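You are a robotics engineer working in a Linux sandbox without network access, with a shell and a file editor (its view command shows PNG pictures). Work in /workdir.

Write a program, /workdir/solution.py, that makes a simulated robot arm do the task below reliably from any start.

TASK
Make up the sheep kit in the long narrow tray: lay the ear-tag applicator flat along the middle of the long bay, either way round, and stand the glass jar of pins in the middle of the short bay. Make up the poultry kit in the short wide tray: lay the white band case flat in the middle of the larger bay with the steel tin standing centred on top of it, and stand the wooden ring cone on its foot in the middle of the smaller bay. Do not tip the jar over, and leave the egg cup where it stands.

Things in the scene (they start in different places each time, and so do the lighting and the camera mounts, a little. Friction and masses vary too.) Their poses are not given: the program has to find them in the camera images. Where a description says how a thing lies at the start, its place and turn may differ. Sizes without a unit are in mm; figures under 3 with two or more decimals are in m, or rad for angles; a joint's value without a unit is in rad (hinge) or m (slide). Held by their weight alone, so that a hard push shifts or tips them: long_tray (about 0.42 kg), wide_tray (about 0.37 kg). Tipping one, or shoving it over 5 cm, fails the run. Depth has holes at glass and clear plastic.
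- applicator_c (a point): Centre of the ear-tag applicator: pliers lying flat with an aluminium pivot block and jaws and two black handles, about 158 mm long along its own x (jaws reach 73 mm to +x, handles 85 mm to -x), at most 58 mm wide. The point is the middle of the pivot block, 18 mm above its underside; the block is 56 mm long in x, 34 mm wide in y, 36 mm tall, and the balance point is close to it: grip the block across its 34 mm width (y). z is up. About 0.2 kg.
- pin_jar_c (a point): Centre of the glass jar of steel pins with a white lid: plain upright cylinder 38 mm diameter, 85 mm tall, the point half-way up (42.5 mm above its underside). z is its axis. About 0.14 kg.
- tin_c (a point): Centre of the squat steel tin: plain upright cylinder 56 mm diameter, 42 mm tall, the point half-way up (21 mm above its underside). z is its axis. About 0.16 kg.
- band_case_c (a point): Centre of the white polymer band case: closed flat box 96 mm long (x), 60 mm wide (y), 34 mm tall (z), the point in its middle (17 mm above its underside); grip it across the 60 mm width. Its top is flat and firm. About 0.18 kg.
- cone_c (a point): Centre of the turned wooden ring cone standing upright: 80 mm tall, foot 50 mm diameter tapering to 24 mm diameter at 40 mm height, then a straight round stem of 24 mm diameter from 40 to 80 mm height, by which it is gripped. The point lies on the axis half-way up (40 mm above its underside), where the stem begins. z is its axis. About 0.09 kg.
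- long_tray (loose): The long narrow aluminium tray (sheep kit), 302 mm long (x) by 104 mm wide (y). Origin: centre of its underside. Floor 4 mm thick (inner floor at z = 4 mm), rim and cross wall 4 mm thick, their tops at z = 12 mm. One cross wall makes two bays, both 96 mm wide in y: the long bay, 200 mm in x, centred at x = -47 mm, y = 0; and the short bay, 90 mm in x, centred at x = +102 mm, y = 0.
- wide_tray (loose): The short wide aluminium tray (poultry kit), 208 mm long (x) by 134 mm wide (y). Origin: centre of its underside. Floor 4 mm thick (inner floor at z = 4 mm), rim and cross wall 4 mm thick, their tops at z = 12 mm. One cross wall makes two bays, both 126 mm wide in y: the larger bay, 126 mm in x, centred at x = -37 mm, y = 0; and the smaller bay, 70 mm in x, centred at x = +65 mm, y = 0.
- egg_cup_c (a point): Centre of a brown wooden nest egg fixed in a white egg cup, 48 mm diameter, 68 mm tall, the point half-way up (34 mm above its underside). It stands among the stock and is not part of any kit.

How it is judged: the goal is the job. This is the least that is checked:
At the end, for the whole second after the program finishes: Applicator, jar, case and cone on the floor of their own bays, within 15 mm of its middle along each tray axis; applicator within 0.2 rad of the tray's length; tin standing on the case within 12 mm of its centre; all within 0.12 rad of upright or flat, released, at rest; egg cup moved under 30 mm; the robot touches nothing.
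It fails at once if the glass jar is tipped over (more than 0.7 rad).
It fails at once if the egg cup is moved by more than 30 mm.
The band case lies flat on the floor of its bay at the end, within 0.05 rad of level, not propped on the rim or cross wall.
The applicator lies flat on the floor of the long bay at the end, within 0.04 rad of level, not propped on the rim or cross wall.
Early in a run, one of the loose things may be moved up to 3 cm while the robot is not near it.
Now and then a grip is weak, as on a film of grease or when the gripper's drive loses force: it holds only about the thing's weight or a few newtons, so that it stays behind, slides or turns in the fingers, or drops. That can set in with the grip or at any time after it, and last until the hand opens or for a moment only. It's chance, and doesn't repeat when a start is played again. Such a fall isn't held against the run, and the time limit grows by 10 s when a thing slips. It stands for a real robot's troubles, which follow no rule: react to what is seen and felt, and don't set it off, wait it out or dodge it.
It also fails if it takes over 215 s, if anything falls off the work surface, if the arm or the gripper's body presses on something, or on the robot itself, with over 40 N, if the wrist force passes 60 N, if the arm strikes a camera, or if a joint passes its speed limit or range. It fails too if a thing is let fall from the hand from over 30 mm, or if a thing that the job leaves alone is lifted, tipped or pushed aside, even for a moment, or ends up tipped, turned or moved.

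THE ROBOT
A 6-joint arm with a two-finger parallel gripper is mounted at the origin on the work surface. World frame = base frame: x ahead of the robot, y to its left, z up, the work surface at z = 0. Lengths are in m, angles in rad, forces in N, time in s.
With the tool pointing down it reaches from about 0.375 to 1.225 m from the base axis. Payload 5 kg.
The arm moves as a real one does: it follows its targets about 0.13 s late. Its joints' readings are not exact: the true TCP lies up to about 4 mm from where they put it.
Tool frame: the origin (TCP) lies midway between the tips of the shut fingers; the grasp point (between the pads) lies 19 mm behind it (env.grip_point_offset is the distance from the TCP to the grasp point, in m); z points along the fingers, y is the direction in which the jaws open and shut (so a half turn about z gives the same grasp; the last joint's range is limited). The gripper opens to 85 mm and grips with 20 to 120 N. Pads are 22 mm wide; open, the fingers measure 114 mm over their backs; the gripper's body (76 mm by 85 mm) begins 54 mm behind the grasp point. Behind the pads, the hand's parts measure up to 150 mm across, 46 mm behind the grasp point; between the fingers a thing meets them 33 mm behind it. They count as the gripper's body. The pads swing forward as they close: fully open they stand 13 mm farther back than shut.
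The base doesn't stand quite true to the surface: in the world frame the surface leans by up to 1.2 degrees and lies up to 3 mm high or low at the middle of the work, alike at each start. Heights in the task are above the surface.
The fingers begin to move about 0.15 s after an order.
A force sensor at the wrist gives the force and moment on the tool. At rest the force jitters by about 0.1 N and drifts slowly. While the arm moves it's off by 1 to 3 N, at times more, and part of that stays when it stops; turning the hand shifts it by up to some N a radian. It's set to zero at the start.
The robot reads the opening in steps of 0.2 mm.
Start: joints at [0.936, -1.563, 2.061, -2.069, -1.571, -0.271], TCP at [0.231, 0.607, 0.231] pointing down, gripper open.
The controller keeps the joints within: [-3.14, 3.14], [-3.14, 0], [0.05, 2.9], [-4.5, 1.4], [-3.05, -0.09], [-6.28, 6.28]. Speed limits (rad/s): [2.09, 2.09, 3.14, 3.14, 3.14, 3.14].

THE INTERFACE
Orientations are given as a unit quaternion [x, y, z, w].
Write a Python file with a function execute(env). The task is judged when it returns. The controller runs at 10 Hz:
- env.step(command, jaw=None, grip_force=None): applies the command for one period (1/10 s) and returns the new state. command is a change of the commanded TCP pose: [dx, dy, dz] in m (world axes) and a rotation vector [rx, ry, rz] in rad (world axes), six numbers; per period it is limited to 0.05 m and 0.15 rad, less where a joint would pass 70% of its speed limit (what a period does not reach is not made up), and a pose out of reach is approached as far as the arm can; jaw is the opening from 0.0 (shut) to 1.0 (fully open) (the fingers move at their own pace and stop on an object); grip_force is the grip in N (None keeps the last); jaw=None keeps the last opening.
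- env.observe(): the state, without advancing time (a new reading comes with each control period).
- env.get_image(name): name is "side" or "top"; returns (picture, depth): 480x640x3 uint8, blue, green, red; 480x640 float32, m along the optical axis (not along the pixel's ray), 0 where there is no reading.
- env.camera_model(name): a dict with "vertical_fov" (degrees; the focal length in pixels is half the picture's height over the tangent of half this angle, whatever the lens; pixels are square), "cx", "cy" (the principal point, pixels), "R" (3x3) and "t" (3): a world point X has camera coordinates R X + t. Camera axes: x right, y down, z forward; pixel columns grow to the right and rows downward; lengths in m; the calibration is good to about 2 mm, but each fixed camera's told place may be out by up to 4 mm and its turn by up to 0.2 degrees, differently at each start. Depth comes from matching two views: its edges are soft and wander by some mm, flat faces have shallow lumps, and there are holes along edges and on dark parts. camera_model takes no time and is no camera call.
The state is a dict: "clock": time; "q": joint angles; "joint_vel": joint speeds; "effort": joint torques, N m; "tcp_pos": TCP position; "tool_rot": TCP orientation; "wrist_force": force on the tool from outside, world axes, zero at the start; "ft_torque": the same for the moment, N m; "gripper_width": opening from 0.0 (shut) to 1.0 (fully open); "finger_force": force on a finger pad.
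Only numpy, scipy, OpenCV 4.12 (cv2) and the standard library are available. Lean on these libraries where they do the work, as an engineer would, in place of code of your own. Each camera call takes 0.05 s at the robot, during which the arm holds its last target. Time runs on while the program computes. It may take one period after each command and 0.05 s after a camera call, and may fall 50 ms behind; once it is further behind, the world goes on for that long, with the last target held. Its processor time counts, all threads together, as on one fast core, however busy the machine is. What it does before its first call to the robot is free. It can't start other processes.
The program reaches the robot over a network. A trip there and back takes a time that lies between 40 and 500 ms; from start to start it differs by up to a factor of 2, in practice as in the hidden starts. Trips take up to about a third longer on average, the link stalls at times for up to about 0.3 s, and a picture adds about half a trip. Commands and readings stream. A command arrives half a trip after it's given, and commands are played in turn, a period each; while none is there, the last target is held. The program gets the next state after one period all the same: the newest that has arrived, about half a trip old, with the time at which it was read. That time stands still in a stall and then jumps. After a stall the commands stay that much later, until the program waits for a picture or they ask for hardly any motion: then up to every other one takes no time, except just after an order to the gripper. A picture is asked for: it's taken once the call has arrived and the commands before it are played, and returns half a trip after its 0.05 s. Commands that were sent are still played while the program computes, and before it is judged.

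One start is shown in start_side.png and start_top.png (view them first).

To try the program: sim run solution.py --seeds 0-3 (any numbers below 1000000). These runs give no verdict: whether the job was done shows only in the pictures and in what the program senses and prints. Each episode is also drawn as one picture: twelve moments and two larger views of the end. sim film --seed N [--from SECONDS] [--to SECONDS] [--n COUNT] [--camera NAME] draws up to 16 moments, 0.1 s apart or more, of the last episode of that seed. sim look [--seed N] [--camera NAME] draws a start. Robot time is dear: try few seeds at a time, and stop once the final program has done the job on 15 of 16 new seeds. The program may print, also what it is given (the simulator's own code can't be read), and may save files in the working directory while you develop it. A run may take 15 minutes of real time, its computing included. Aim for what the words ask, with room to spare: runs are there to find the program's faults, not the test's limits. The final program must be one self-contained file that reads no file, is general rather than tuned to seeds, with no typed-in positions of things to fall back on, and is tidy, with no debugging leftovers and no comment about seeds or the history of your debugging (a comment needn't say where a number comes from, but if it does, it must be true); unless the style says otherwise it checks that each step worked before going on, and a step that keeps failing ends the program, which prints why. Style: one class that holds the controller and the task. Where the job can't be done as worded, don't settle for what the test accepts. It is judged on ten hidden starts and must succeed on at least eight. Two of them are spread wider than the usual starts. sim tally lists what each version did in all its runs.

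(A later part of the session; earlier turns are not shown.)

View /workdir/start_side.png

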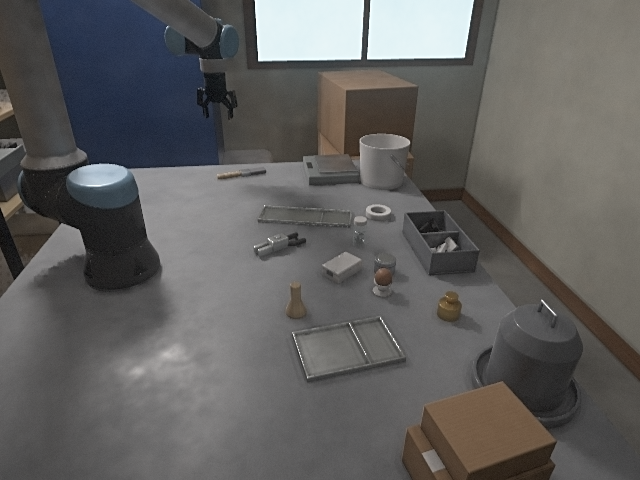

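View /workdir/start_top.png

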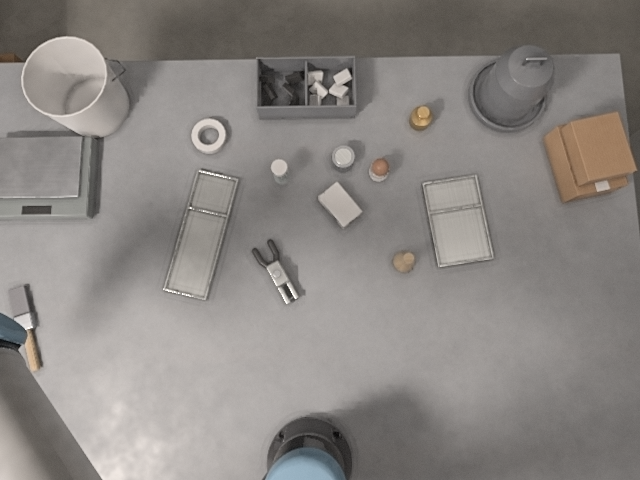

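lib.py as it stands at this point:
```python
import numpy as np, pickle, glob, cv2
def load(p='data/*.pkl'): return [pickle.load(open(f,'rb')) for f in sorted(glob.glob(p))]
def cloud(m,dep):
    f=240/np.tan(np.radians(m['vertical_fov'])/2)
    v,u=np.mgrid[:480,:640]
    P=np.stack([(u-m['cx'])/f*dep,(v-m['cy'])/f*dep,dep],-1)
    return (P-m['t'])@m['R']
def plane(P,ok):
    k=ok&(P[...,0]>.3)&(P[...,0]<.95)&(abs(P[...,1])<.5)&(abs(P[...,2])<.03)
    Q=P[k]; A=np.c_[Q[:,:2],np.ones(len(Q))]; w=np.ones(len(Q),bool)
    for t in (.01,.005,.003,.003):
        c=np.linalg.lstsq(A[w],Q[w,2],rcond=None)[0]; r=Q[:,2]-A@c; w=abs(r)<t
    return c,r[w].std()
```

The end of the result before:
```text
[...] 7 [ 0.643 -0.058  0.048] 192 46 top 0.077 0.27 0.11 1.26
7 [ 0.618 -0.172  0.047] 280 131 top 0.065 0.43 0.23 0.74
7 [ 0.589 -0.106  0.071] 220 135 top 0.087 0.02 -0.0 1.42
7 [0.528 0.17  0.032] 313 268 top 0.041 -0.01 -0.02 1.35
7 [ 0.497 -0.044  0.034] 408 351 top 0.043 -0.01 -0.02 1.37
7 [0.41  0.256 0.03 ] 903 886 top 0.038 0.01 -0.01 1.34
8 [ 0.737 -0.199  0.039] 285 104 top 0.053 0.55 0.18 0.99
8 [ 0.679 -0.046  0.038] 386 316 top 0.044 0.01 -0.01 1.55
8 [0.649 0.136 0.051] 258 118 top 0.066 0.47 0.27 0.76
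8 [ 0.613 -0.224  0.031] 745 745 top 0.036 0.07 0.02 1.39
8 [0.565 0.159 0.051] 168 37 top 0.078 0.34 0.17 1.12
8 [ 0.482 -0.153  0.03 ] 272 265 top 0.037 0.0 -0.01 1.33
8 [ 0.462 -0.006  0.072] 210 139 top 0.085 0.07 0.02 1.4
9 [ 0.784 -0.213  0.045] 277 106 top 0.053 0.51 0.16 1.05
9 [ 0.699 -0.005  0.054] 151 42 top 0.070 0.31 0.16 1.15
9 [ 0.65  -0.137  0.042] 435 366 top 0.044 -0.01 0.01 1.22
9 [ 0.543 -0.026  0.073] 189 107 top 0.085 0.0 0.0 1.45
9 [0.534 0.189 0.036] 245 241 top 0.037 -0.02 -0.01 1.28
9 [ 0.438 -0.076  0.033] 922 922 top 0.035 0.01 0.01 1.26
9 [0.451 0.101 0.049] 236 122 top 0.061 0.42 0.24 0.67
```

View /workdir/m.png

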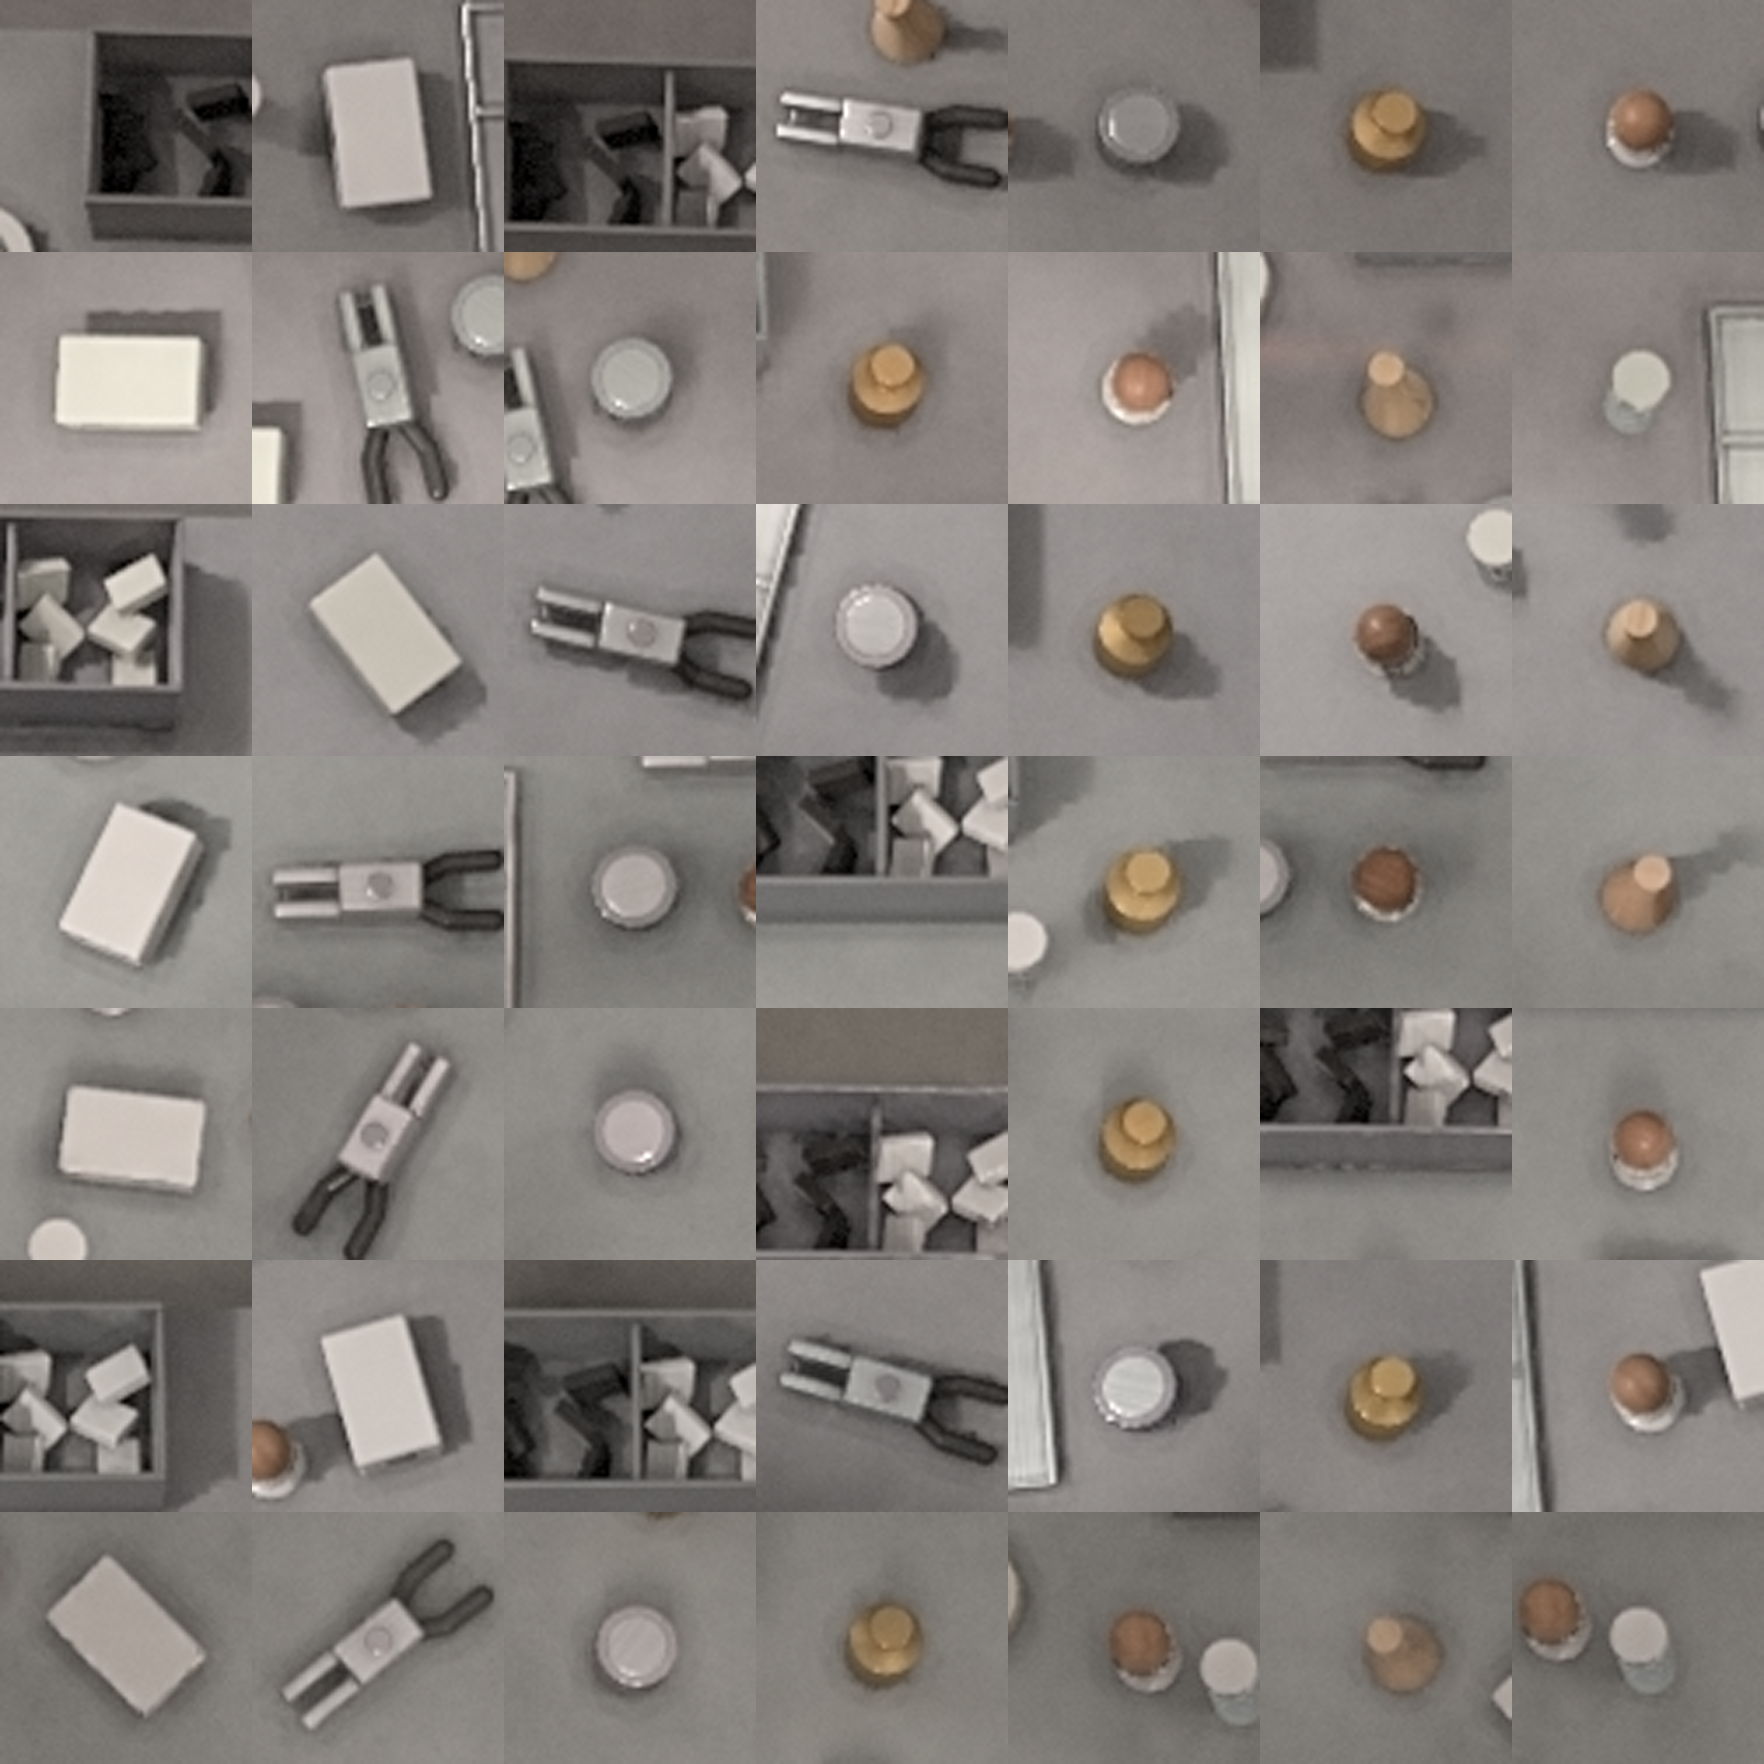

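```bash
cd /workdir; cat > head.py <<'E'
"""Make up the sheep kit and the poultry kit.

The program looks with the arm parked aside, moves one thing, and looks again, until the
pictures show everything in its place. Things are recognised by their height and colour in
the top camera and then located by fitting their outlines to the picture's edges.

All geometry is in the table frame (z = 0 on the work surface), in m and rad. A pose is
[x, y, z, yaw]: of a thing's underside, or of the TCP with the tool square to the table.
"""
from types import SimpleNamespace as Record

import cv2
import numpy as np
from scipy import ndimage
from scipy.spatial.transform import Rotation

MM = 1e-3
DT = 0.1


def turn(angle):
    """Plane rotation matrix."""
    c, s = np.cos(angle), np.sin(angle)
    return np.array([[c, -s], [s, c]])


def wrap(angle, period=2 * np.pi):
    return (angle + period / 2) % period - period / 2


def circle(radius, count=32):
    angle = np.linspace(0, 2 * np.pi, count, endpoint=False)
    return radius * MM * np.c_[np.cos(angle), np.sin(angle)]


def rectangle(x0, x1, y0, y1):
    return MM * np.array([[x0, y0], [x1, y0], [x1, y1], [x0, y1]], float)


def lathe(*profile):
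    """Horizontal slices (z, polygon) of a round body with a (z, radius) profile in mm."""
    z, radius = np.array(profile, float).T
    return [(h * MM, circle(np.interp(h, z, radius))) for h in np.linspace(0, z[-1], 17)]


def prism(polygon, top):
    return [(h * MM, polygon) for h in np.linspace(0, top, 6)]


def contour(polygon, z, closed=True):
    """Points [x, y, z, normal x, normal y] along a polygon at height z mm."""
    rows = []
    for a, b in zip(polygon if closed else polygon[:-1], np.roll(polygon, -1, axis=0)):
        length = np.linalg.norm(b - a)
        count = max(1, round(length / (5 * MM)))
        for share in (np.arange(count) + 0.5) / count:
            rows.append([*(a + share * (b - a)), z * MM, (b - a)[1] / length, (a - b)[0] / length])
    return np.array(rows)


BLOCK = rectangle(-28, 28, -17, 17)
JAWS = rectangle(28, 73, -15, 15)
HANDLE = MM * np.array([[-28, 16], [-50, 27], [-85, 29], [-85, 17], [-53, 15], [-28, 4]])
CASE = rectangle(-48, 48, -30, 30)

# slices: the solid; edges: the outline seen from above; period: turn after which it looks
# the same (0 if round); warmth: log(red / blue) against the table; width: across the grip;
# tips: height of the fingertips above its underside when gripped; carry: height of its
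# underside on the way; discs: (x, radius) of circles that cover it in plan.
THINGS = {
    "jar": Record(
        slices=lathe((0, 19), (85, 19)), edges=contour(circle(19), 85),
        height=85 * MM, period=0, warmth=0.0, discs=[(0, 19 * MM)],
        width=38 * MM, tips=59 * MM, carry=32 * MM),
    "cone": Record(
        slices=lathe((0, 25), (40, 12), (80, 12)),
        edges=np.vstack([contour(circle(12), 80), contour(circle(25), 1)]),
        height=80 * MM, period=0, warmth=0.33, discs=[(0, 25 * MM)],
        width=24 * MM, tips=54 * MM, carry=32 * MM),
    "egg cup": Record(
        slices=lathe((0, 24), (10, 20), (48, 20), (58, 16), (64, 11), (68, 3)),
        edges=contour(circle(20), 46),
        height=68 * MM, period=0, warmth=0.45, discs=[(0, 24 * MM)]),
    "tin": Record(
        slices=lathe((0, 28), (42, 28)),
        edges=np.vstack([contour(circle(28), 41), contour(circle(22), 42)]),
        height=42 * MM, period=0, warmth=0.0, discs=[(0, 28 * MM)],
        width=56 * MM, tips=16 * MM, carry=32 * MM),
    "case": Record(
        slices=prism(CASE, 34), edges=contour(CASE, 34),
        height=34 * MM, period=np.pi, warmth=0.0, discs=[(-24 * MM, 39 * MM), (24 * MM, 39 * MM)],
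        width=60 * MM, tips=12 * MM, carry=45 * MM),
    "applicator": Record(
        slices=sorted(prism(BLOCK, 36) + prism(JAWS, 22) + prism(HANDLE, 18)
                      + prism(HANDLE * [1, -1], 18), key=lambda piece: piece[0]),
        edges=np.vstack([contour(BLOCK, 36), contour(JAWS, 22, closed=False),
                         contour(HANDLE, 14), contour(HANDLE * [1, -1], 14)]),
        height=36 * MM, period=2 * np.pi, warmth=0.0,
        discs=[(-65 * MM, 36 * MM), (-10 * MM, 32 * MM), (48 * MM, 30 * MM)],
        width=34 * MM, tips=12 * MM, carry=70 * MM),
}

# Half length and half width to the middle of the rim, and x of the cross wall.
TRAYS = {"long tray": (149 * MM, 50 * MM, 55 * MM), "wide tray": (102 * MM, 65 * MM, 28 * MM)}
TRAY_FLOOR = 4 * MM
TRAY_RIM = 12 * MM

# Plan grid over the part of the table in front of the arm.
CELL = 3 * MM
GRID_ORIGIN = np.array([0.15, -0.72])
GRID_SHAPE = (300, 480)
GRID = GRID_ORIGIN + CELL * np.moveaxis(np.indices(GRID_SHAPE), 0, -1)
E
cat > perc.py <<'E'
    # ---------------------------------------------------------------- cameras

    def depth_points(self, camera, depth):
        """The point seen at each pixel; NaN where there is no reading."""
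        v, u = np.indices(depth.shape, dtype=np.float32)
        z = np.where(depth > 0, depth, np.nan)
        local = np.dstack([(u - camera.cx) / camera.f * z, (v - camera.cy) / camera.f * z, z])
        return (local - camera.t) @ camera.R

    def set_up_camera(self, name, depth):
        """Fit the table in a depth picture and express that camera in the table frame."""
        model = self.env.camera_model(name)
        camera = Record(f=depth.shape[0] / 2 / np.tan(np.radians(model["vertical_fov"]) / 2),
                        cx=model["cx"], cy=model["cy"],
                        R=np.array(model["R"], float), t=np.array(model["t"], float))
        points = self.depth_points(camera, depth)[::2, ::2].reshape(-1, 3)
        points = points[(np.abs(points - [0.6, 0, 0]) < [0.3, 0.5, 0.03]).all(axis=1)]
        design = np.c_[points[:, :2], np.ones(len(points))]
        inliers = np.ones(len(points), bool)
        for limit in (10 * MM, 6 * MM, 4 * MM, 4 * MM, 4 * MM):
            camera.plane = np.linalg.lstsq(design[inliers], points[inliers, 2], rcond=None)[0]
            inliers = np.abs(points[:, 2] - design @ camera.plane) < limit
        lean, origin = self.plane_frame(camera.plane)
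        camera.t = camera.t + camera.R @ origin
        camera.R = camera.R @ lean.as_matrix()
        self.cameras[name] = camera

    @staticmethod
    def plane_frame(plane):
        """Rotation and origin of the table frame, for the world plane z = a x + b y + c."""
        return Rotation.from_rotvec([plane[1], -plane[0], 0]), np.array([0, 0, plane[2]])

    def project(self, xy, z, camera="top"):
        """Pixel (column, row) of the plan points xy at height z."""
        c = self.cameras[camera]
        local = xy @ c.R[:, :2].T + np.asarray(z)[..., None] * c.R[:, 2] + c.t
        return (local[..., :2] / local[..., 2:] * c.f + [c.cx, c.cy]).astype(np.float32)

    def plan_view(self, image, z):
        """A top camera image laid onto the plan grid, true for things at height z."""
        corners = np.float32([[0, 0], [100, 0], [100, 100], [0, 100]])
        pixels = self.project(GRID_ORIGIN + CELL * corners[:, ::-1], z)
        return cv2.warpPerspective(
            image.astype(np.float32), cv2.getPerspectiveTransform(corners, pixels),
            GRID_SHAPE[::-1], flags=cv2.INTER_LINEAR | cv2.WARP_INVERSE_MAP,
            borderMode=cv2.BORDER_REPLICATE)

    def make_view(self, picture, depth):
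        """Heights, colour and edges of a top picture."""
        points = self.depth_points(self.cameras["top"], depth).astype(np.float32)
        valid = depth > 0
        raw = np.nan_to_num(points[..., 2])
        weight = cv2.GaussianBlur(valid.astype(np.float32), (0, 0), 1.0)
        height = cv2.GaussianBlur(raw, (0, 0), 1.0) / np.maximum(weight, 1e-3)
        shade = np.log(picture.astype(np.float32) + 10)
        warmth = cv2.GaussianBlur(shade[..., 2] - shade[..., 0], (0, 0), 0.7)
        warmth -= np.median(warmth[valid & (np.abs(height) < 4 * MM)][::7])
        layers = np.dstack([cv2.GaussianBlur(shade[..., 1], (0, 0), 0.6), 1.5 * warmth])
        gradient = np.dstack([cv2.Sobel(layers, cv2.CV_32F, 1, 0, scale=1 / 8),
                              cv2.Sobel(layers, cv2.CV_32F, 0, 1, scale=1 / 8)])
        return Record(points=points, height=height, warmth=warmth, gradient=gradient,
                      brightness=layers[..., 0], unclaimed=weight > 0.5)

    def render(self, name, pose, camera="top"):
        """Height image of a thing at a pose; 0 outside its silhouette."""
        image = np.zeros((480, 640), np.float32)
        for z, polygon in THINGS[name].slices:
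            pixels = self.project(polygon @ turn(pose[3]).T + pose[:2], pose[2] + z, camera)
            cv2.fillPoly(image, [np.int32(np.round(pixels * 16))], pose[2] + z + 1e-4, shift=4)
        return image

    # ------------------------------------------------------------- perception

    def edge_scores(self, view, edges, poses):
        """How well the outline lies on picture edges (0 to 1), for each pose."""
        cos, sin = np.cos(poses[:, 3:]), np.sin(poses[:, 3:])
        x, y, z, nx, ny = edges.T
        xy = np.dstack([cos * x - sin * y, sin * x + cos * y]) + poses[:, None, :2]
        pixels = self.project(xy, z + poses[:, 2:3])
        normal = (np.dstack([cos * nx - sin * ny, sin * nx + cos * ny])
                  @ self.cameras["top"].R[:2, :2].T).astype(np.float32)
        gradient = cv2.remap(view.gradient, pixels, None, cv2.INTER_LINEAR)
        across = gradient[..., :2] * normal[..., :1] + gradient[..., 2:] * normal[..., 1:]
        strength = np.hypot(across[..., 0], across[..., 1])
        return (strength / (strength + 0.08)).mean(axis=1)

    def fit_outline(self, view, edges, pose, turns):
        """Search, coarse to fine, for the pose near the given one that fits the edges best."""
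        for step, count in ((1.5 * MM, 4), (0.5 * MM, 2)):
            shifts = step * np.arange(-count, count + 1)
            yaws = shifts / np.abs(edges[:, 0]).max() if turns else [0]
            poses = pose + np.stack(np.meshgrid(shifts, shifts, [0], yaws), -1).reshape(-1, 4)
            scores = self.edge_scores(view, edges, poses)
            pose = poses[scores.argmax()]
        return pose, scores.max()

    def find_tray(self, view, name):
        """Pose of a tray: the place where its rim and cross wall all show as straight edges."""
        half_x, half_y, wall = TRAYS[name]
        flat = (np.abs(view.height) < 22 * MM) | ~view.unclaimed
        clear = self.plan_view(cv2.erode(np.uint8(flat), np.ones((5, 5))), 8 * MM)
        brightness = self.plan_view(view.brightness, 8 * MM)
        if name in self.poses:
            centre, reach = self.poses[name][:2], 0.22
            yaws = self.poses[name][3] + np.arange(-8, 9) * 0.04
        else:
            centre, reach, yaws = GRID.mean(axis=(0, 1)), 0.72, np.arange(0, np.pi, 0.04)
        size = 2 * round(reach / CELL) + 1
        a, b, w = (round(length / CELL) for length in (half_x, half_y, wall))
        best, pose = -1, None
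        for yaw in yaws:
            to_grid = np.c_[turn(yaw), (centre - GRID_ORIGIN) / CELL - turn(yaw).sum(1) * (size // 2)]
            image, mask = (cv2.warpAffine(layer, to_grid[::-1].copy(), (size, size),
                                          flags=cv2.INTER_LINEAR | cv2.WARP_INVERSE_MAP)
                           for layer in (brightness, clear))
            along, across = (np.abs(cv2.Sobel(image, cv2.CV_32F, *axis, scale=1 / 8))
                             for axis in ((1, 0), (0, 1)))
            ends = cv2.blur(np.minimum(np.maximum(along - across, 0), 0.05) * mask, (3, 2 * b - 3))
            sides = cv2.blur(np.minimum(np.maximum(across - along, 0), 0.05) * mask, (2 * a - 3, 3))
            ends, sides = cv2.sqrt(np.abs(ends)), cv2.sqrt(np.abs(sides))
            rows, cols = slice(b, size - b), slice(a, size - a)
            rim = ends[rows, :-2 * a] + ends[rows, 2 * a:] + sides[:-2 * b, cols] + sides[2 * b:, cols]
            for sign in (1, -1):
                score = rim + ends[rows, a + sign * w:size - a + sign * w]
                _, peak, _, (col, row) = cv2.minMaxLoc(score)
                if peak > best:
                    xy = GRID_ORIGIN + CELL * (to_grid @ [col + a, row + b, 1])
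                    best, pose = peak, np.array([*xy, 0, wrap(yaw + (sign < 0) * np.pi)])
        edges = []
        for offset in (-2 * MM, 2 * MM):
            edges.append(contour(rectangle(-1, 1, -1, 1) / MM * [half_x + offset, half_y + offset], 10))
            edges.append(contour(np.array([[wall + offset, -half_y], [wall + offset, half_y]]), 10, False))
        pose, fit = self.fit_outline(view, np.vstack(edges), pose, turns=True)
        DBG(name, pose, round(best,3), round(fit,3))
        return pose if best > 0.5 else None

    def propose(self, view, name, base):
        """A few plan poses where the heights suggest the thing, standing at height base."""
        thing = THINGS[name]
        top = base + thing.height
        tinted = np.abs(view.warmth - thing.warmth) < 0.22
        level = np.clip(1.6 - np.abs(view.height - top + 2 * MM) / (12 * MM), 0, 1) * tinted
        high = view.height > top - 0.4 * thing.height
        level, high, known = (self.plan_view(layer * view.unclaimed, top) for layer in (level, high, 1))
        level = level + 0.5 * (1 - known)
        face = thing.slices[-1][1] if name != "egg cup" else circle(12)
        found = []
        for yaw in np.arange(0, np.pi, np.pi / 16) if thing.period else [0]:
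            inside = np.zeros((51, 51), np.uint8)
            cv2.fillPoly(inside, [np.int32(np.round(face @ turn(yaw).T / CELL + 25))[:, ::-1]], 1)
            distance = cv2.distanceTransform(1 - inside, cv2.DIST_L2, 3) * CELL
            ring = np.float32((distance > 5 * MM) & (distance < 14 * MM))
            inside = np.float32(cv2.erode(inside, np.ones((3, 3))))
            found.append((cv2.filter2D(level, -1, inside / inside.sum())
                          - cv2.filter2D(high, -1, ring / ring.sum())))
        score, best_yaw = np.max(found, axis=0), np.argmax(found, axis=0) * np.pi / 16
        proposals = []
        for _ in range(3):
            cell = np.unravel_index(score.argmax(), score.shape)
            if score[cell] < 0.3:
                break
            proposals.append(np.array([*GRID[cell], base, best_yaw[cell]]))
            cv2.circle(score, (int(cell[1]), int(cell[0])), 14, -1, -1)
        if thing.period > np.pi:
            proposals += [pose + [0, 0, 0, np.pi] for pose in proposals]
        return proposals

    def misfit(self, view, name, pose):
        """Disagreement in height and colour between the picture and the thing at a pose."""
        thing = THINGS[name]
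        model = self.render(name, pose)
        x, y, w, h = cv2.boundingRect(np.uint8(model > 0))
        window = np.s_[max(y - 8, 0):y + h + 8, max(x - 8, 0):x + w + 8]
        model, height, usable = model[window], view.height[window], view.unclaimed[window]
        distance = cv2.distanceTransform(np.uint8(model == 0), cv2.DIST_L2, 3)
        inside, ring = (model > 0) & usable, (distance > 3) & (distance < 6) & usable
        upper = inside & (model > pose[2] + 0.7 * thing.height)
        if upper.sum() < 15 or ring.sum() < 15:
            return np.inf
        error = np.abs(height - cv2.GaussianBlur(np.maximum(model, pose[2]), (0, 0), 2.0))
        core = inside & (cv2.erode(np.uint8(model > 0), np.ones((3, 3))) > 0)
        shape = np.minimum(error[core] / (20 * MM), 1).mean()
        crowding = (height[ring] > pose[2] + 0.5 * thing.height).mean()
        colour = abs(np.median(view.warmth[window][upper]) - thing.warmth)
        DBG('      ', name, pose, np.round([shape, crowding, colour], 2))
        return shape + crowding + colour

    def support(self, xy):
        """Height of what a thing at xy stands on: a tray's floor or the table."""
        for name, (half_x, half_y, _) in TRAYS.items():
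            tray = self.poses[name]
            if (np.abs((xy - tray[:2]) @ turn(tray[3])) < [half_x, half_y]).all():
                return TRAY_FLOOR
        return 0.0

    def find_thing(self, view, name):
        """Pose of a thing standing or lying as it should, or None; claims its pixels."""
        thing = THINGS[name]
        proposals = self.propose(view, name, 0.0)
        for pose in proposals:
            pose[2] = self.support(pose[:2])
        if name == "tin" and "case" in self.poses:
            case = self.poses["case"]
            proposals += [pose for pose in self.propose(view, name, case[2] + THINGS["case"].height)
                          if np.linalg.norm(pose[:2] - case[:2]) < 60 * MM]
        best, best_cost = None, 0.5
        for pose in proposals:
            if self.misfit(view, name, pose) > 1.0:
                continue
            pose, fit = self.fit_outline(view, thing.edges, pose, thing.period > 0)
            cost = self.misfit(view, name, pose) - 0.5 * fit
            DBG('   ', name, pose, 'fit', round(fit,2), 'cost', round(cost,2))
            if cost < best_cost:
                best, best_cost = pose, cost
        if best is not None:
            view.unclaimed &= cv2.dilate(np.uint8(self.render(name, best) > 0), np.ones((7, 7))) == 0
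        return best

    def interpret(self, picture, depth):
        """Update the poses and the clutter map from a top picture; return what is missing."""
        view = self.make_view(picture, depth)
        missing = []
        for name in [*TRAYS, *THINGS]:
            pose = self.find_tray(view, name) if name in TRAYS else self.find_thing(view, name)
            if pose is not None:
                self.poses[name] = pose
                continue
            missing.append(name)
            if name in TRAYS:
                return missing
        keep = view.unclaimed & (view.height > 16 * MM) & (view.height < 0.3)
        keep = (cv2.morphologyEx(np.uint8(keep), cv2.MORPH_OPEN, np.ones((3, 3))) > 0) & (depth > 0)
        xy, height = view.points[keep][:, :2], view.height[keep]
        cells = np.round((xy - GRID_ORIGIN) / CELL).astype(int)
        keep = ((cells >= 0) & (cells < GRID_SHAPE)).all(axis=1)
        keep &= np.linalg.norm(xy - self.park[:2], axis=1) > 0.15
        self.clutter = np.zeros(GRID_SHAPE, np.float32)
        np.maximum.at(self.clutter, tuple(cells[keep].T), height[keep])
        return missing
E
cat > tp.py <<'E'
import sys,time
from lib import load
src=open('head.py').read()+'\nclass K:\n'+open('perc.py').read()
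V='-v' in sys.argv
import numpy as np
np.set_printoptions(precision=4,suppress=True,linewidth=200)
def DBG(*a):
    if V or not a[0].startswith('      '): print(*a)
exec(src)
class E:
    def __init__(s,d): s.d=d
    def camera_model(s,n): return s.d['m'+n]
def mk(d):
    k=K(); k.env=E(d); k.cameras={}; k.poses={}; k.park=np.array([.23,.6,.23,1.2])
    for c in ('top','side'): k.set_up_camera(c,d[c][0][1])
    return k
def draw(k,im,S=3):
    im=cv2.resize(im,None,fx=S,fy=S,interpolation=cv2.INTER_CUBIC)
    for n,p in k.poses.items():
        if n in THINGS: e=THINGS[n].edges
        else:
            a,b,w=TRAYS[n]; e=np.vstack([contour(rectangle(-1,1,-1,1)/MM*[a,b],12),contour(np.array([[w,-b],[w,b]]),12,False)])
        for u,v in k.project(e[:,:2]@turn(p[3]).T+p[:2],e[:,2]+p[2]): cv2.circle(im,(int((u+.5)*S),int((v+.5)*S)),1,(0,0,255),-1)
    return im
if __name__=='__main__':
    cv2.setNumThreads(1); ims=[]
    for i,d in enumerate(load()):
        print('=====',i); k=mk(d); t=time.time(); print(k.interpret(*d['top'][0]),time.time()-t)
        ims.append(draw(k,d['top'][0][0])[330:1080,300:1600])
        p=dict(k.poses); D0=DBG; DBG=lambda *a:0; t=time.time(); k.interpret(*d['top'][1]); DBG=D0
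        print('rep',time.time()-t,{n:(np.round((k.poses[n]-p[n])*1000,1)[[0,1,3]]).tolist() for n in p})
    for j in range(0,len(ims),2): cv2.imwrite(f'o{j//2}.png',np.vstack(ims[j:j+2]))
E
python3 tp.py
```

```text
===== 0
long tray [ 0.6009  0.3932  0.     -0.1515] 1.028 0.629
wide tray [ 0.4284 -0.3057  0.      0.0704] 1.005 0.628
    jar [ 0.4565 -0.067   0.      0.    ] fit 0.71 cost -0.06
    jar [ 0.94  -0.275  0.     0.   ] fit 0.07 cost 0.92
    jar [0.926  0.3475 0.     0.    ] fit 0.11 cost 0.87
    cone [0.655 0.164 0.    0.   ] fit 0.56 cost 0.08
    cone [ 0.607 -0.027  0.     0.   ] fit 0.39 cost 0.55
    egg cup [ 0.619  -0.0245  0.      0.    ] fit 0.62 cost 0.03
    egg cup [ 0.7555 -0.229   0.      0.    ] fit 0.56 cost 0.28
    tin [ 0.628  -0.1335  0.      0.    ] fit 0.49 cost -0.12
    tin [ 0.463  -0.1765  0.      0.    ] fit 0.29 cost 0.53
    tin [0.573 0.173 0.    0.   ] fit 0.45 cost 0.42
    case [ 0.439  -0.169   0.      0.1338] fit 0.77 cost -0.1
    case [ 0.9095 -0.092   0.     -0.0521] fit 0.5 cost 0.53
    case [0.6115 0.1675 0.     2.9452] fit 0.45 cost 0.28
    applicator [0.5785 0.176  0.     1.4156] fit 0.66 cost -0.01
    applicator [ 0.886  -0.0835  0.      2.4702] fit 0.44 cost 0.72
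    applicator [ 0.893  -0.02    0.      0.0294] fit 0.43 cost 0.6
    applicator [0.5785 0.1745 0.     4.5219] fit 0.49 cost 0.22
    applicator [ 0.8945 -0.086   0.      5.7765] fit 0.47 cost 0.67
    applicator [ 0.8875 -0.0195  0.      3.1239] fit 0.43 cost 0.7
[] 6.417360782623291
rep 3.7610812187194824 {'long tray': [-0.4, 0.1, -0.0], 'wide tray': [0.0, 0.0, 0.0], 'jar': [0.0, 0.0, 0.0], 'cone': [1.5, 0.0, 0.0], 'egg cup': [3.0, -0.0, 0.0], 'tin': [0.0, 0.0, 0.0], 'case': [0.0, 0.0, 0.0], 'applicator': [0.0, 0.0, 0.0]}
===== 1
long tray [ 0.5108 -0.2467  0.      0.0049] 0.967 0.467
wide tray [0.4149 0.3947 0.     0.0608] 0.985 0.544
    jar [ 0.5965 -0.134   0.      0.    ] fit 0.63 cost 0.06
    jar [0.931 0.242 0.    0.   ] fit 0.21 cost 0.84
    jar [0.934 0.11  0.    0.   ] fit 0.32 cost 0.75
    cone [0.7    0.0975 0.     0.    ] fit 0.55 cost 0.06
    egg cup [ 0.4525 -0.133   0.      0.    ] fit 0.69 cost -0.07
    egg cup [ 0.7805 -0.196   0.      0.    ] fit 0.57 cost 0.27
    tin [0.591 0.018 0.    0.   ] fit 0.5 cost -0.0
    tin [0.4955 0.235  0.     0.    ] fit 0.26 cost 0.6
    tin [0.4785 0.1815 0.     0.    ] fit 0.3 cost 0.71
    case [0.488  0.213  0.     1.5203] fit 0.71 cost -0.15
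    case [ 0.8995 -0.0845  0.     -0.0208] fit 0.45 cost 0.63
    case [0.9025 0.104  0.     2.8827] fit 0.39 cost 0.73
    applicator [0.544  0.0955 0.     0.2081] fit 0.59 cost 0.04
    applicator [ 0.9215 -0.092   0.      2.6842] fit 0.3 cost 0.5
    applicator [0.5475 0.094  0.     3.3026] fit 0.47 cost 0.27
    applicator [ 0.916  -0.0895  0.      5.9728] fit 0.39 cost 0.75
[] 4.776946783065796
rep 3.3928909301757812 {'long tray': [0.1, -0.0, -0.3], 'wide tray': [-5.5, -0.5, 0.0], 'jar': [-1.5, 0.0, 0.0], 'cone': [0.0, 0.0, 0.0], 'egg cup': [0.0, 0.0, 0.0], 'tin': [0.0, 0.0, 0.0], 'case': [0.0, 0.0, 0.0], 'applicator': [0.0, 0.0, 0.0]}
===== 2
long tray [ 0.3891  0.3468  0.     -0.2015] 0.988 0.594
wide tray [ 0.4884 -0.4203  0.      0.064 ] 1.013 0.562
    jar [0.642 0.067 0.    0.   ] fit 0.64 cost -0.04
    jar [ 0.94  -0.268  0.     0.   ] fit 0.11 cost 0.94
    cone [0.516 0.013 0.    0.   ] fit 0.59 cost 0.04
    egg cup [0.5835 0.1435 0.     0.    ] fit 0.69 cost -0.03
    egg cup [ 0.796  -0.2435  0.      0.    ] fit 0.63 cost 0.25
    tin [0.4125 0.207  0.     0.    ] fit 0.5 cost 0.07
    tin [ 0.509 -0.181  0.     0.   ] fit 0.26 cost 0.58
    tin [ 0.372  -0.2155  0.      0.    ] fit 0.45 cost 0.45
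    case [ 0.5315 -0.1665  0.      0.6604] fit 0.69 cost -0.17
    case [ 0.908  -0.093   0.      0.0625] fit 0.52 cost 0.55
    case [0.9245 0.005  0.     1.5916] fit 0.54 cost 0.55
    applicator [ 0.3735 -0.2155  0.      1.3627] fit 0.64 cost -0.01
    applicator [ 0.925  -0.101   0.      3.0276] fit 0.35 cost 0.59
    applicator [ 0.3735 -0.2165  0.      4.5749] fit 0.49 cost 0.26
    applicator [ 0.928  -0.102   0.      6.1162] fit 0.43 cost 0.71
    applicator [0.8875 0.095  0.     4.8793] fit 0.28 cost 0.69
[] 4.3506622314453125
rep 3.6294519901275635 {'long tray': [-0.1, 0.2, -6.6], 'wide tray': [0.3, -0.2, 0.0], 'jar': [0.0, 0.0, 0.0], 'cone': [0.0, -0.0, 0.0], 'egg cup': [0.5, 0.5, 0.0], 'tin': [0.0, 0.0, 0.0], 'case': [0.0, 0.0, 1.6], 'applicator': [0.0, 0.0, -5.9]}
===== 3
long tray [ 0.5403 -0.456   0.      0.0899] 0.955 0.517
wide tray [0.4535 0.2264 0.     0.0112] 0.96 0.457
    jar [ 0.7115 -0.115   0.      0.    ] fit 0.65 cost 0.06
    jar [0.943  0.4005 0.     0.    ] fit 0.14 cost 0.93
    jar [0.943  0.2825 0.     0.    ] fit 0.19 cost 0.95
    cone [ 0.58   -0.1945  0.      0.    ] fit 0.59 cost -0.03
    cone [ 0.466 -0.011  0.     0.   ] fit 0.49 cost 0.55
    egg cup [ 0.4665 -0.011   0.      0.    ] fit 0.74 cost -0.03
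    egg cup [ 0.761 -0.203  0.     0.   ] fit 0.55 cost 0.22
    tin [0.47  0.081 0.    0.   ] fit 0.55 cost 0.07
    tin [0.623  0.2305 0.     0.    ] fit 0.3 cost 0.66
    tin [0.677 0.212 0.    0.   ] fit 0.32 cost 0.68
    case [0.6545 0.2305 0.     2.7385] fit 0.7 cost -0.18
    case [ 0.907  -0.086   0.     -0.1042] fit 0.49 cost 0.69
    case [0.9255 0.0105 0.     1.5604] fit 0.42 cost 0.57
    applicator [0.5685 0.006  0.     1.6848] fit 0.56 cost 0.1
    applicator [ 0.926  -0.0985  0.     -0.0529] fit 0.37 cost 0.65
    applicator [ 0.8955 -0.023   0.     -0.0824] fit 0.42 cost 0.7
    applicator [0.574  0.005  0.     4.9029] fit 0.44 cost 0.21
    applicator [ 0.926  -0.099   0.      3.1357] fit 0.29 cost 0.6
    applicator [ 0.8885 -0.0195  0.      3.1534] fit 0.42 cost 0.74
[] 4.978503465652466
rep 3.1446526050567627 {'long tray': [-6.0, -0.5, 0.0], 'wide tray': [-0.1, -0.0, 0.0], 'jar': [0.0, 0.0, 0.0], 'cone': [0.0, 0.0, 0.0], 'egg cup': [0.0, 0.0, 0.0], 'tin': [0.0, 0.0, 0.0], 'case': [0.0, 0.0, 0.0], 'applicator': [3.0, -0.5, -66.9]}
===== 4
long tray [0.4519 0.4275 0.     0.0701] 0.96 0.491
wide tray [ 0.4712 -0.2739  0.      0.2112] 0.975 0.453
    jar [0.4775 0.028  0.     0.    ] fit 0.64 cost -0.13
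    jar [0.92  0.119 0.    0.   ] fit 0.2 cost 0.76
    cone [ 0.5835 -0.13    0.      0.    ] fit 0.59 cost -0.0
    egg cup [ 0.6835 -0.002   0.      0.    ] fit 0.68 cost 0.06
    egg cup [ 0.7495 -0.223   0.      0.    ] fit 0.57 cost 0.26
    tin [0.4505 0.147  0.     0.    ] fit 0.53 cost 0.02
    tin [0.5725 0.007  0.     0.    ] fit 0.29 cost 0.56
    tin [0.6025 0.2515 0.     0.    ] fit 0.45 cost 0.49
    case [ 0.564  -0.0185  0.      1.4578] fit 0.7 cost -0.17
    case [ 0.903  -0.092   0.     -0.0104] fit 0.54 cost 0.57
    case [0.906  0.002  0.     1.1172] fit 0.42 cost 0.66
    applicator [0.606  0.253  0.     2.5996] fit 0.48 cost 0.12
    applicator [ 0.909  -0.098   0.      2.6665] fit 0.36 cost 0.51
    applicator [0.905  0.1035 0.     0.703 ] fit 0.38 cost 0.61
    applicator [0.6095 0.252  0.     5.7706] fit 0.59 cost -0.04
    applicator [ 0.919  -0.099   0.      5.9728] fit 0.4 cost 0.65
    applicator [0.8945 0.102  0.     3.9035] fit 0.3 cost 0.77
[] 4.969917297363281
rep 3.668266773223877 {'long tray': [-0.7, 0.2, 0.3], 'wide tray': [-0.1, 0.1, 0.0], 'jar': [0.0, 0.0, 0.0], 'cone': [-0.5, 0.0, 0.0], 'egg cup': [0.0, 0.0, 0.0], 'tin': [0.0, 0.0, 0.0], 'case': [0.0, 0.0, 0.0], 'applicator': [0.0, 0.0, 0.0]}
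===== 5
long tray [0.5744 0.3067 0.     0.1001] 0.952 0.591
wide tray [ 0.387  -0.299   0.     -0.1512] 0.978 0.496
    jar [ 0.678  -0.0915  0.      0.    ] fit 0.68 cost -0.08
    jar [ 0.9245 -0.104   0.      0.    ] fit 0.19 cost 0.76
    cone [ 0.5505 -0.201   0.      0.    ] fit 0.55 cost 0.11
    egg cup [0.613 0.182 0.    0.   ] fit 0.68 cost 0.06
    egg cup [ 0.799  -0.2445  0.      0.    ] fit 0.58 cost 0.09
    tin [0.488  0.1865 0.     0.    ] fit 0.54 cost -0.03
    tin [0.679  0.1035 0.     0.    ] fit 0.26 cost 0.51
    tin [ 0.4655 -0.055   0.      0.    ] fit 0.49 cost 0.35
    case [0.6585 0.1045 0.     0.2781] fit 0.75 cost -0.16
    case [ 0.8985 -0.092   0.      0.    ] fit 0.48 cost 0.61
    case [ 0.4745 -0.035   0.      1.1067] fit 0.36 cost 0.45
    applicator [ 0.464  -0.0535  0.      1.2921] fit 0.63 cost -0.08
    applicator [0.9275 0.092  0.     1.726 ] fit 0.34 cost 0.88
    applicator [0.8785 0.0955 0.     0.0824] fit 0.45 cost 0.56
    applicator [ 0.4645 -0.0545  0.      4.4337] fit 0.5 cost 0.2
    applicator [0.9395 0.092  0.     4.8264] fit 0.3 cost 0.62
    applicator [0.871  0.095  0.     3.1181] fit 0.48 cost 0.61
[] 4.282459259033203
rep 3.139921188354492 {'long tray': [0.0, -0.2, -0.3], 'wide tray': [0.0, 0.0, 0.0], 'jar': [0.0, -0.5, 0.0], 'cone': [0.0, 0.0, 0.0], 'egg cup': [1.5, 0.5, 0.0], 'tin': [0.0, 0.0, 0.0], 'case': [0.0, 0.0, 1.6], 'applicator': [0.0, 0.0, 0.0]}
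===== 6
long tray [ 0.4394 -0.3497  0.     -0.0415] 0.954 0.475
wide tray [0.5781 0.3938 0.     0.2367] 0.947 0.522
    jar [0.67   0.0665 0.     0.    ] fit 0.56 cost 0.1
    jar [0.934  0.3695 0.     0.    ] fit 0.18 cost 0.96
    jar [ 0.92  -0.429  0.     0.   ] fit 0.28 cost 0.99
    cone [0.5635 0.157  0.     0.    ] fit 0.51 cost 0.32
    egg cup [0.7025 0.132  0.     0.    ] fit 0.6 cost -0.04
    egg cup [ 0.7445 -0.2195  0.      0.    ] fit 0.53 cost 0.22
    tin [ 0.6235 -0.198   0.      0.    ] fit 0.46 cost 0.04
    tin [0.4955 0.0165 0.     0.    ] fit 0.25 cost 0.59
    tin [ 0.447 -0.118  0.     0.   ] fit 0.42 cost 0.35
    case [0.5175 0.0375 0.     0.7958] fit 0.69 cost -0.12
    case [ 0.9015 -0.0935  0.      0.0104] fit 0.4 cost 0.49
    case [ 0.89   -0.013   0.      1.0234] fit 0.42 cost 0.81
    applicator [ 0.443  -0.119   0.      2.2797] fit 0.58 cost -0.04
    applicator [0.878  0.1    0.     3.0276] fit 0.36 cost 0.52
    applicator [ 0.92   -0.096   0.      2.9394] fit 0.29 cost 0.51
    applicator [ 0.444 -0.12   0.     5.439] fit 0.45 cost 0.16
    applicator [0.8815 0.098  0.     6.1692] fit 0.33 cost 0.62
    applicator [ 0.925  -0.0975  0.      6.128 ] fit 0.37 cost 0.68
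[] 3.9250571727752686
rep 3.4275357723236084 {'long tray': [-0.1, 0.0, 0.0], 'wide tray': [0.2, 0.1, -0.0], 'jar': [3.0, 0.0, 0.0], 'cone': [0.0, 0.0, 0.0], 'egg cup': [0.0, 0.0, 0.0], 'tin': [0.0, 0.0, 0.0], 'case': [0.0, 0.0, 0.0], 'applicator': [-0.5, -1.0, -37.5]}
===== 7
long tray [ 0.4888 -0.3002  0.     -0.1248] 0.986 0.554
wide tray [ 0.4418  0.391   0.     -0.1464] 1.014 0.578
    jar [ 0.589  -0.1065  0.      0.    ] fit 0.68 cost 0.05
    jar [0.934  0.3385 0.     0.    ] fit 0.08 cost 0.93
    jar [0.94 0.28 0.   0.  ] fit 0.14 cost 0.94
    cone [ 0.6455 -0.058   0.      0.    ] fit 0.58 cost 0.01
    egg cup [ 0.616  -0.1755  0.      0.    ] fit 0.67 cost 0.13
    egg cup [ 0.772 -0.211  0.     0.   ] fit 0.62 cost 0.21
    tin [ 0.502  -0.0425  0.      0.    ] fit 0.53 cost -0.07
    tin [0.433 0.239 0.    0.   ] fit 0.22 cost 0.55
    tin [0.5245 0.1685 0.     0.    ] fit 0.47 cost 0.33
    case [0.4105 0.256  0.     2.5942] fit 0.71 cost -0.18
    case [ 0.907  -0.092   0.      0.0833] fit 0.53 cost 0.57
    case [0.9235 0.004  0.     1.5812] fit 0.52 cost 0.5
    applicator [0.5265 0.1705 0.     2.368 ] fit 0.53 cost 0.13
    applicator [ 0.905  -0.106   0.      2.6724] fit 0.34 cost 0.53
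    applicator [0.586  0.5385 0.     3.0158] fit 0.3 cost 0.71
    applicator [0.53   0.1715 0.     5.5743] fit 0.64 cost -0.09
    applicator [ 0.919  -0.101   0.      5.8846] fit 0.41 cost 0.67
    applicator [0.586  0.529  0.     6.0045] fit 0.27 cost 0.72
[] 4.490047454833984
rep 3.1883347034454346 {'long tray': [0.2, 0.0, 0.3], 'wide tray': [0.0, -0.0, -0.0], 'jar': [0.0, 0.0, 0.0], 'cone': [0.0, 0.0, 0.0], 'egg cup': [158.5, -35.5, 0.0], 'tin': [0.0, 0.0, 0.0], 'case': [0.0, 0.0, 0.0], 'applicator': [0.0, 0.0, 0.0]}
===== 8
long tray [ 0.5697 -0.4109  0.      0.0532] 1.024 0.581
wide tray [ 0.4277  0.2305  0.     -0.2056] 0.978 0.552
    jar [ 0.462  -0.0065  0.      0.    ] fit 0.68 cost -0.05
    jar [0.94  0.292 0.    0.   ] fit 0.17 cost 0.88
    jar [ 0.92  -0.673  0.     0.   ] fit 0.13 cost 0.85
    cone [0.57  0.161 0.    0.   ] fit 0.57 cost 0.01
    egg cup [0.653  0.1385 0.     0.    ] fit 0.68 cost -0.15
    tin [ 0.6825 -0.0425  0.      0.    ] fit 0.61 cost -0.08
    tin [ 0.595 -0.206  0.     0.   ] fit 0.28 cost 0.63
    tin [ 0.908 -0.095  0.     0.   ] fit 0.59 cost 0.59
    case [ 0.615 -0.225  0.     2.563] fit 0.71 cost -0.12
    case [ 0.9125 -0.092   0.     -0.0208] fit 0.59 cost 0.46
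    case [0.928  0.002  0.     1.4474] fit 0.43 cost 0.53
    applicator [ 0.4855 -0.1515  0.      1.0053] fit 0.47 cost 0.19
    applicator [ 0.928  -0.11    0.      0.3633] fit 0.33 cost 0.58
    applicator [0.8965 0.092  0.     1.8988] fit 0.37 cost 0.83
    applicator [ 0.483  -0.1535  0.      4.1469] fit 0.64 cost -0.08
    applicator [ 0.9145 -0.107   0.      3.4519] fit 0.32 cost 0.6
    applicator [0.894  0.092  0.     5.1698] fit 0.31 cost 0.8
[] 4.331464767456055
rep 3.4756152629852295 {'long tray': [-0.2, -0.3, 0.0], 'wide tray': [-10.7, 2.5, 4.8], 'jar': [0.0, 0.0, 0.0], 'cone': [0.0, 0.5, 0.0], 'egg cup': [-1.0, 0.0, 0.0], 'tin': [0.0, 0.0, 0.0], 'case': [0.0, 0.0, 0.0], 'applicator': [0.5, 0.0, 0.0]}
===== 9
long tray [ 0.5658 -0.2843  0.     -0.0652] 0.939 0.469
wide tray [ 0.5343  0.4205  0.     -0.156 ] 0.968 0.551
    jar [ 0.5455 -0.0275  0.      0.    ] fit 0.68 cost -0.01
    jar [ 0.943 -0.374  0.     0.   ] fit 0.16 cost 0.89
    egg cup [0.4535 0.0985 0.     0.    ] fit 0.68 cost 0.08
    egg cup [ 0.689  -0.0045  0.      0.    ] fit 0.4 cost 0.79
    tin [ 0.653  -0.1405  0.      0.    ] fit 0.49 cost -0.06
    tin [ 0.4225 -0.0535  0.      0.    ] fit 0.31 cost 0.59
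    tin [ 0.44  -0.106  0.     0.   ] fit 0.32 cost 0.8
    case [ 0.4395 -0.078   0.      1.9635] fit 0.74 cost -0.28
    case [ 0.908  -0.0905  0.      0.    ] fit 0.48 cost 0.54
    case [0.926 0.006 0.    1.602] fit 0.44 cost 0.57
    applicator [0.536  0.191  0.     2.1951] fit 0.5 cost 0.12
    applicator [0.9365 0.0925 0.     1.7201] fit 0.33 cost 0.92
    applicator [ 0.922  -0.098   0.      2.6724] fit 0.29 cost 0.51
    applicator [0.5375 0.1925 0.     5.3603] fit 0.61 cost -0.03
    applicator [0.949  0.092  0.     4.8264] fit 0.32 cost 0.63
    applicator [ 0.9245 -0.098   0.      5.8846] fit 0.37 cost 0.81
['cone'] 4.956428527832031
rep 3.7117059230804443 {'long tray': [0.1, -0.4, -0.0], 'wide tray': [-0.0, 0.1, -0.0], 'jar': [0.0, -0.0, 0.0], 'egg cup': [0.0, 0.0, 0.0], 'tin': [0.0, 0.0, 0.0], 'case': [0.0, 0.0, 0.0], 'applicator': [0.0, 0.0, 0.0]}
```

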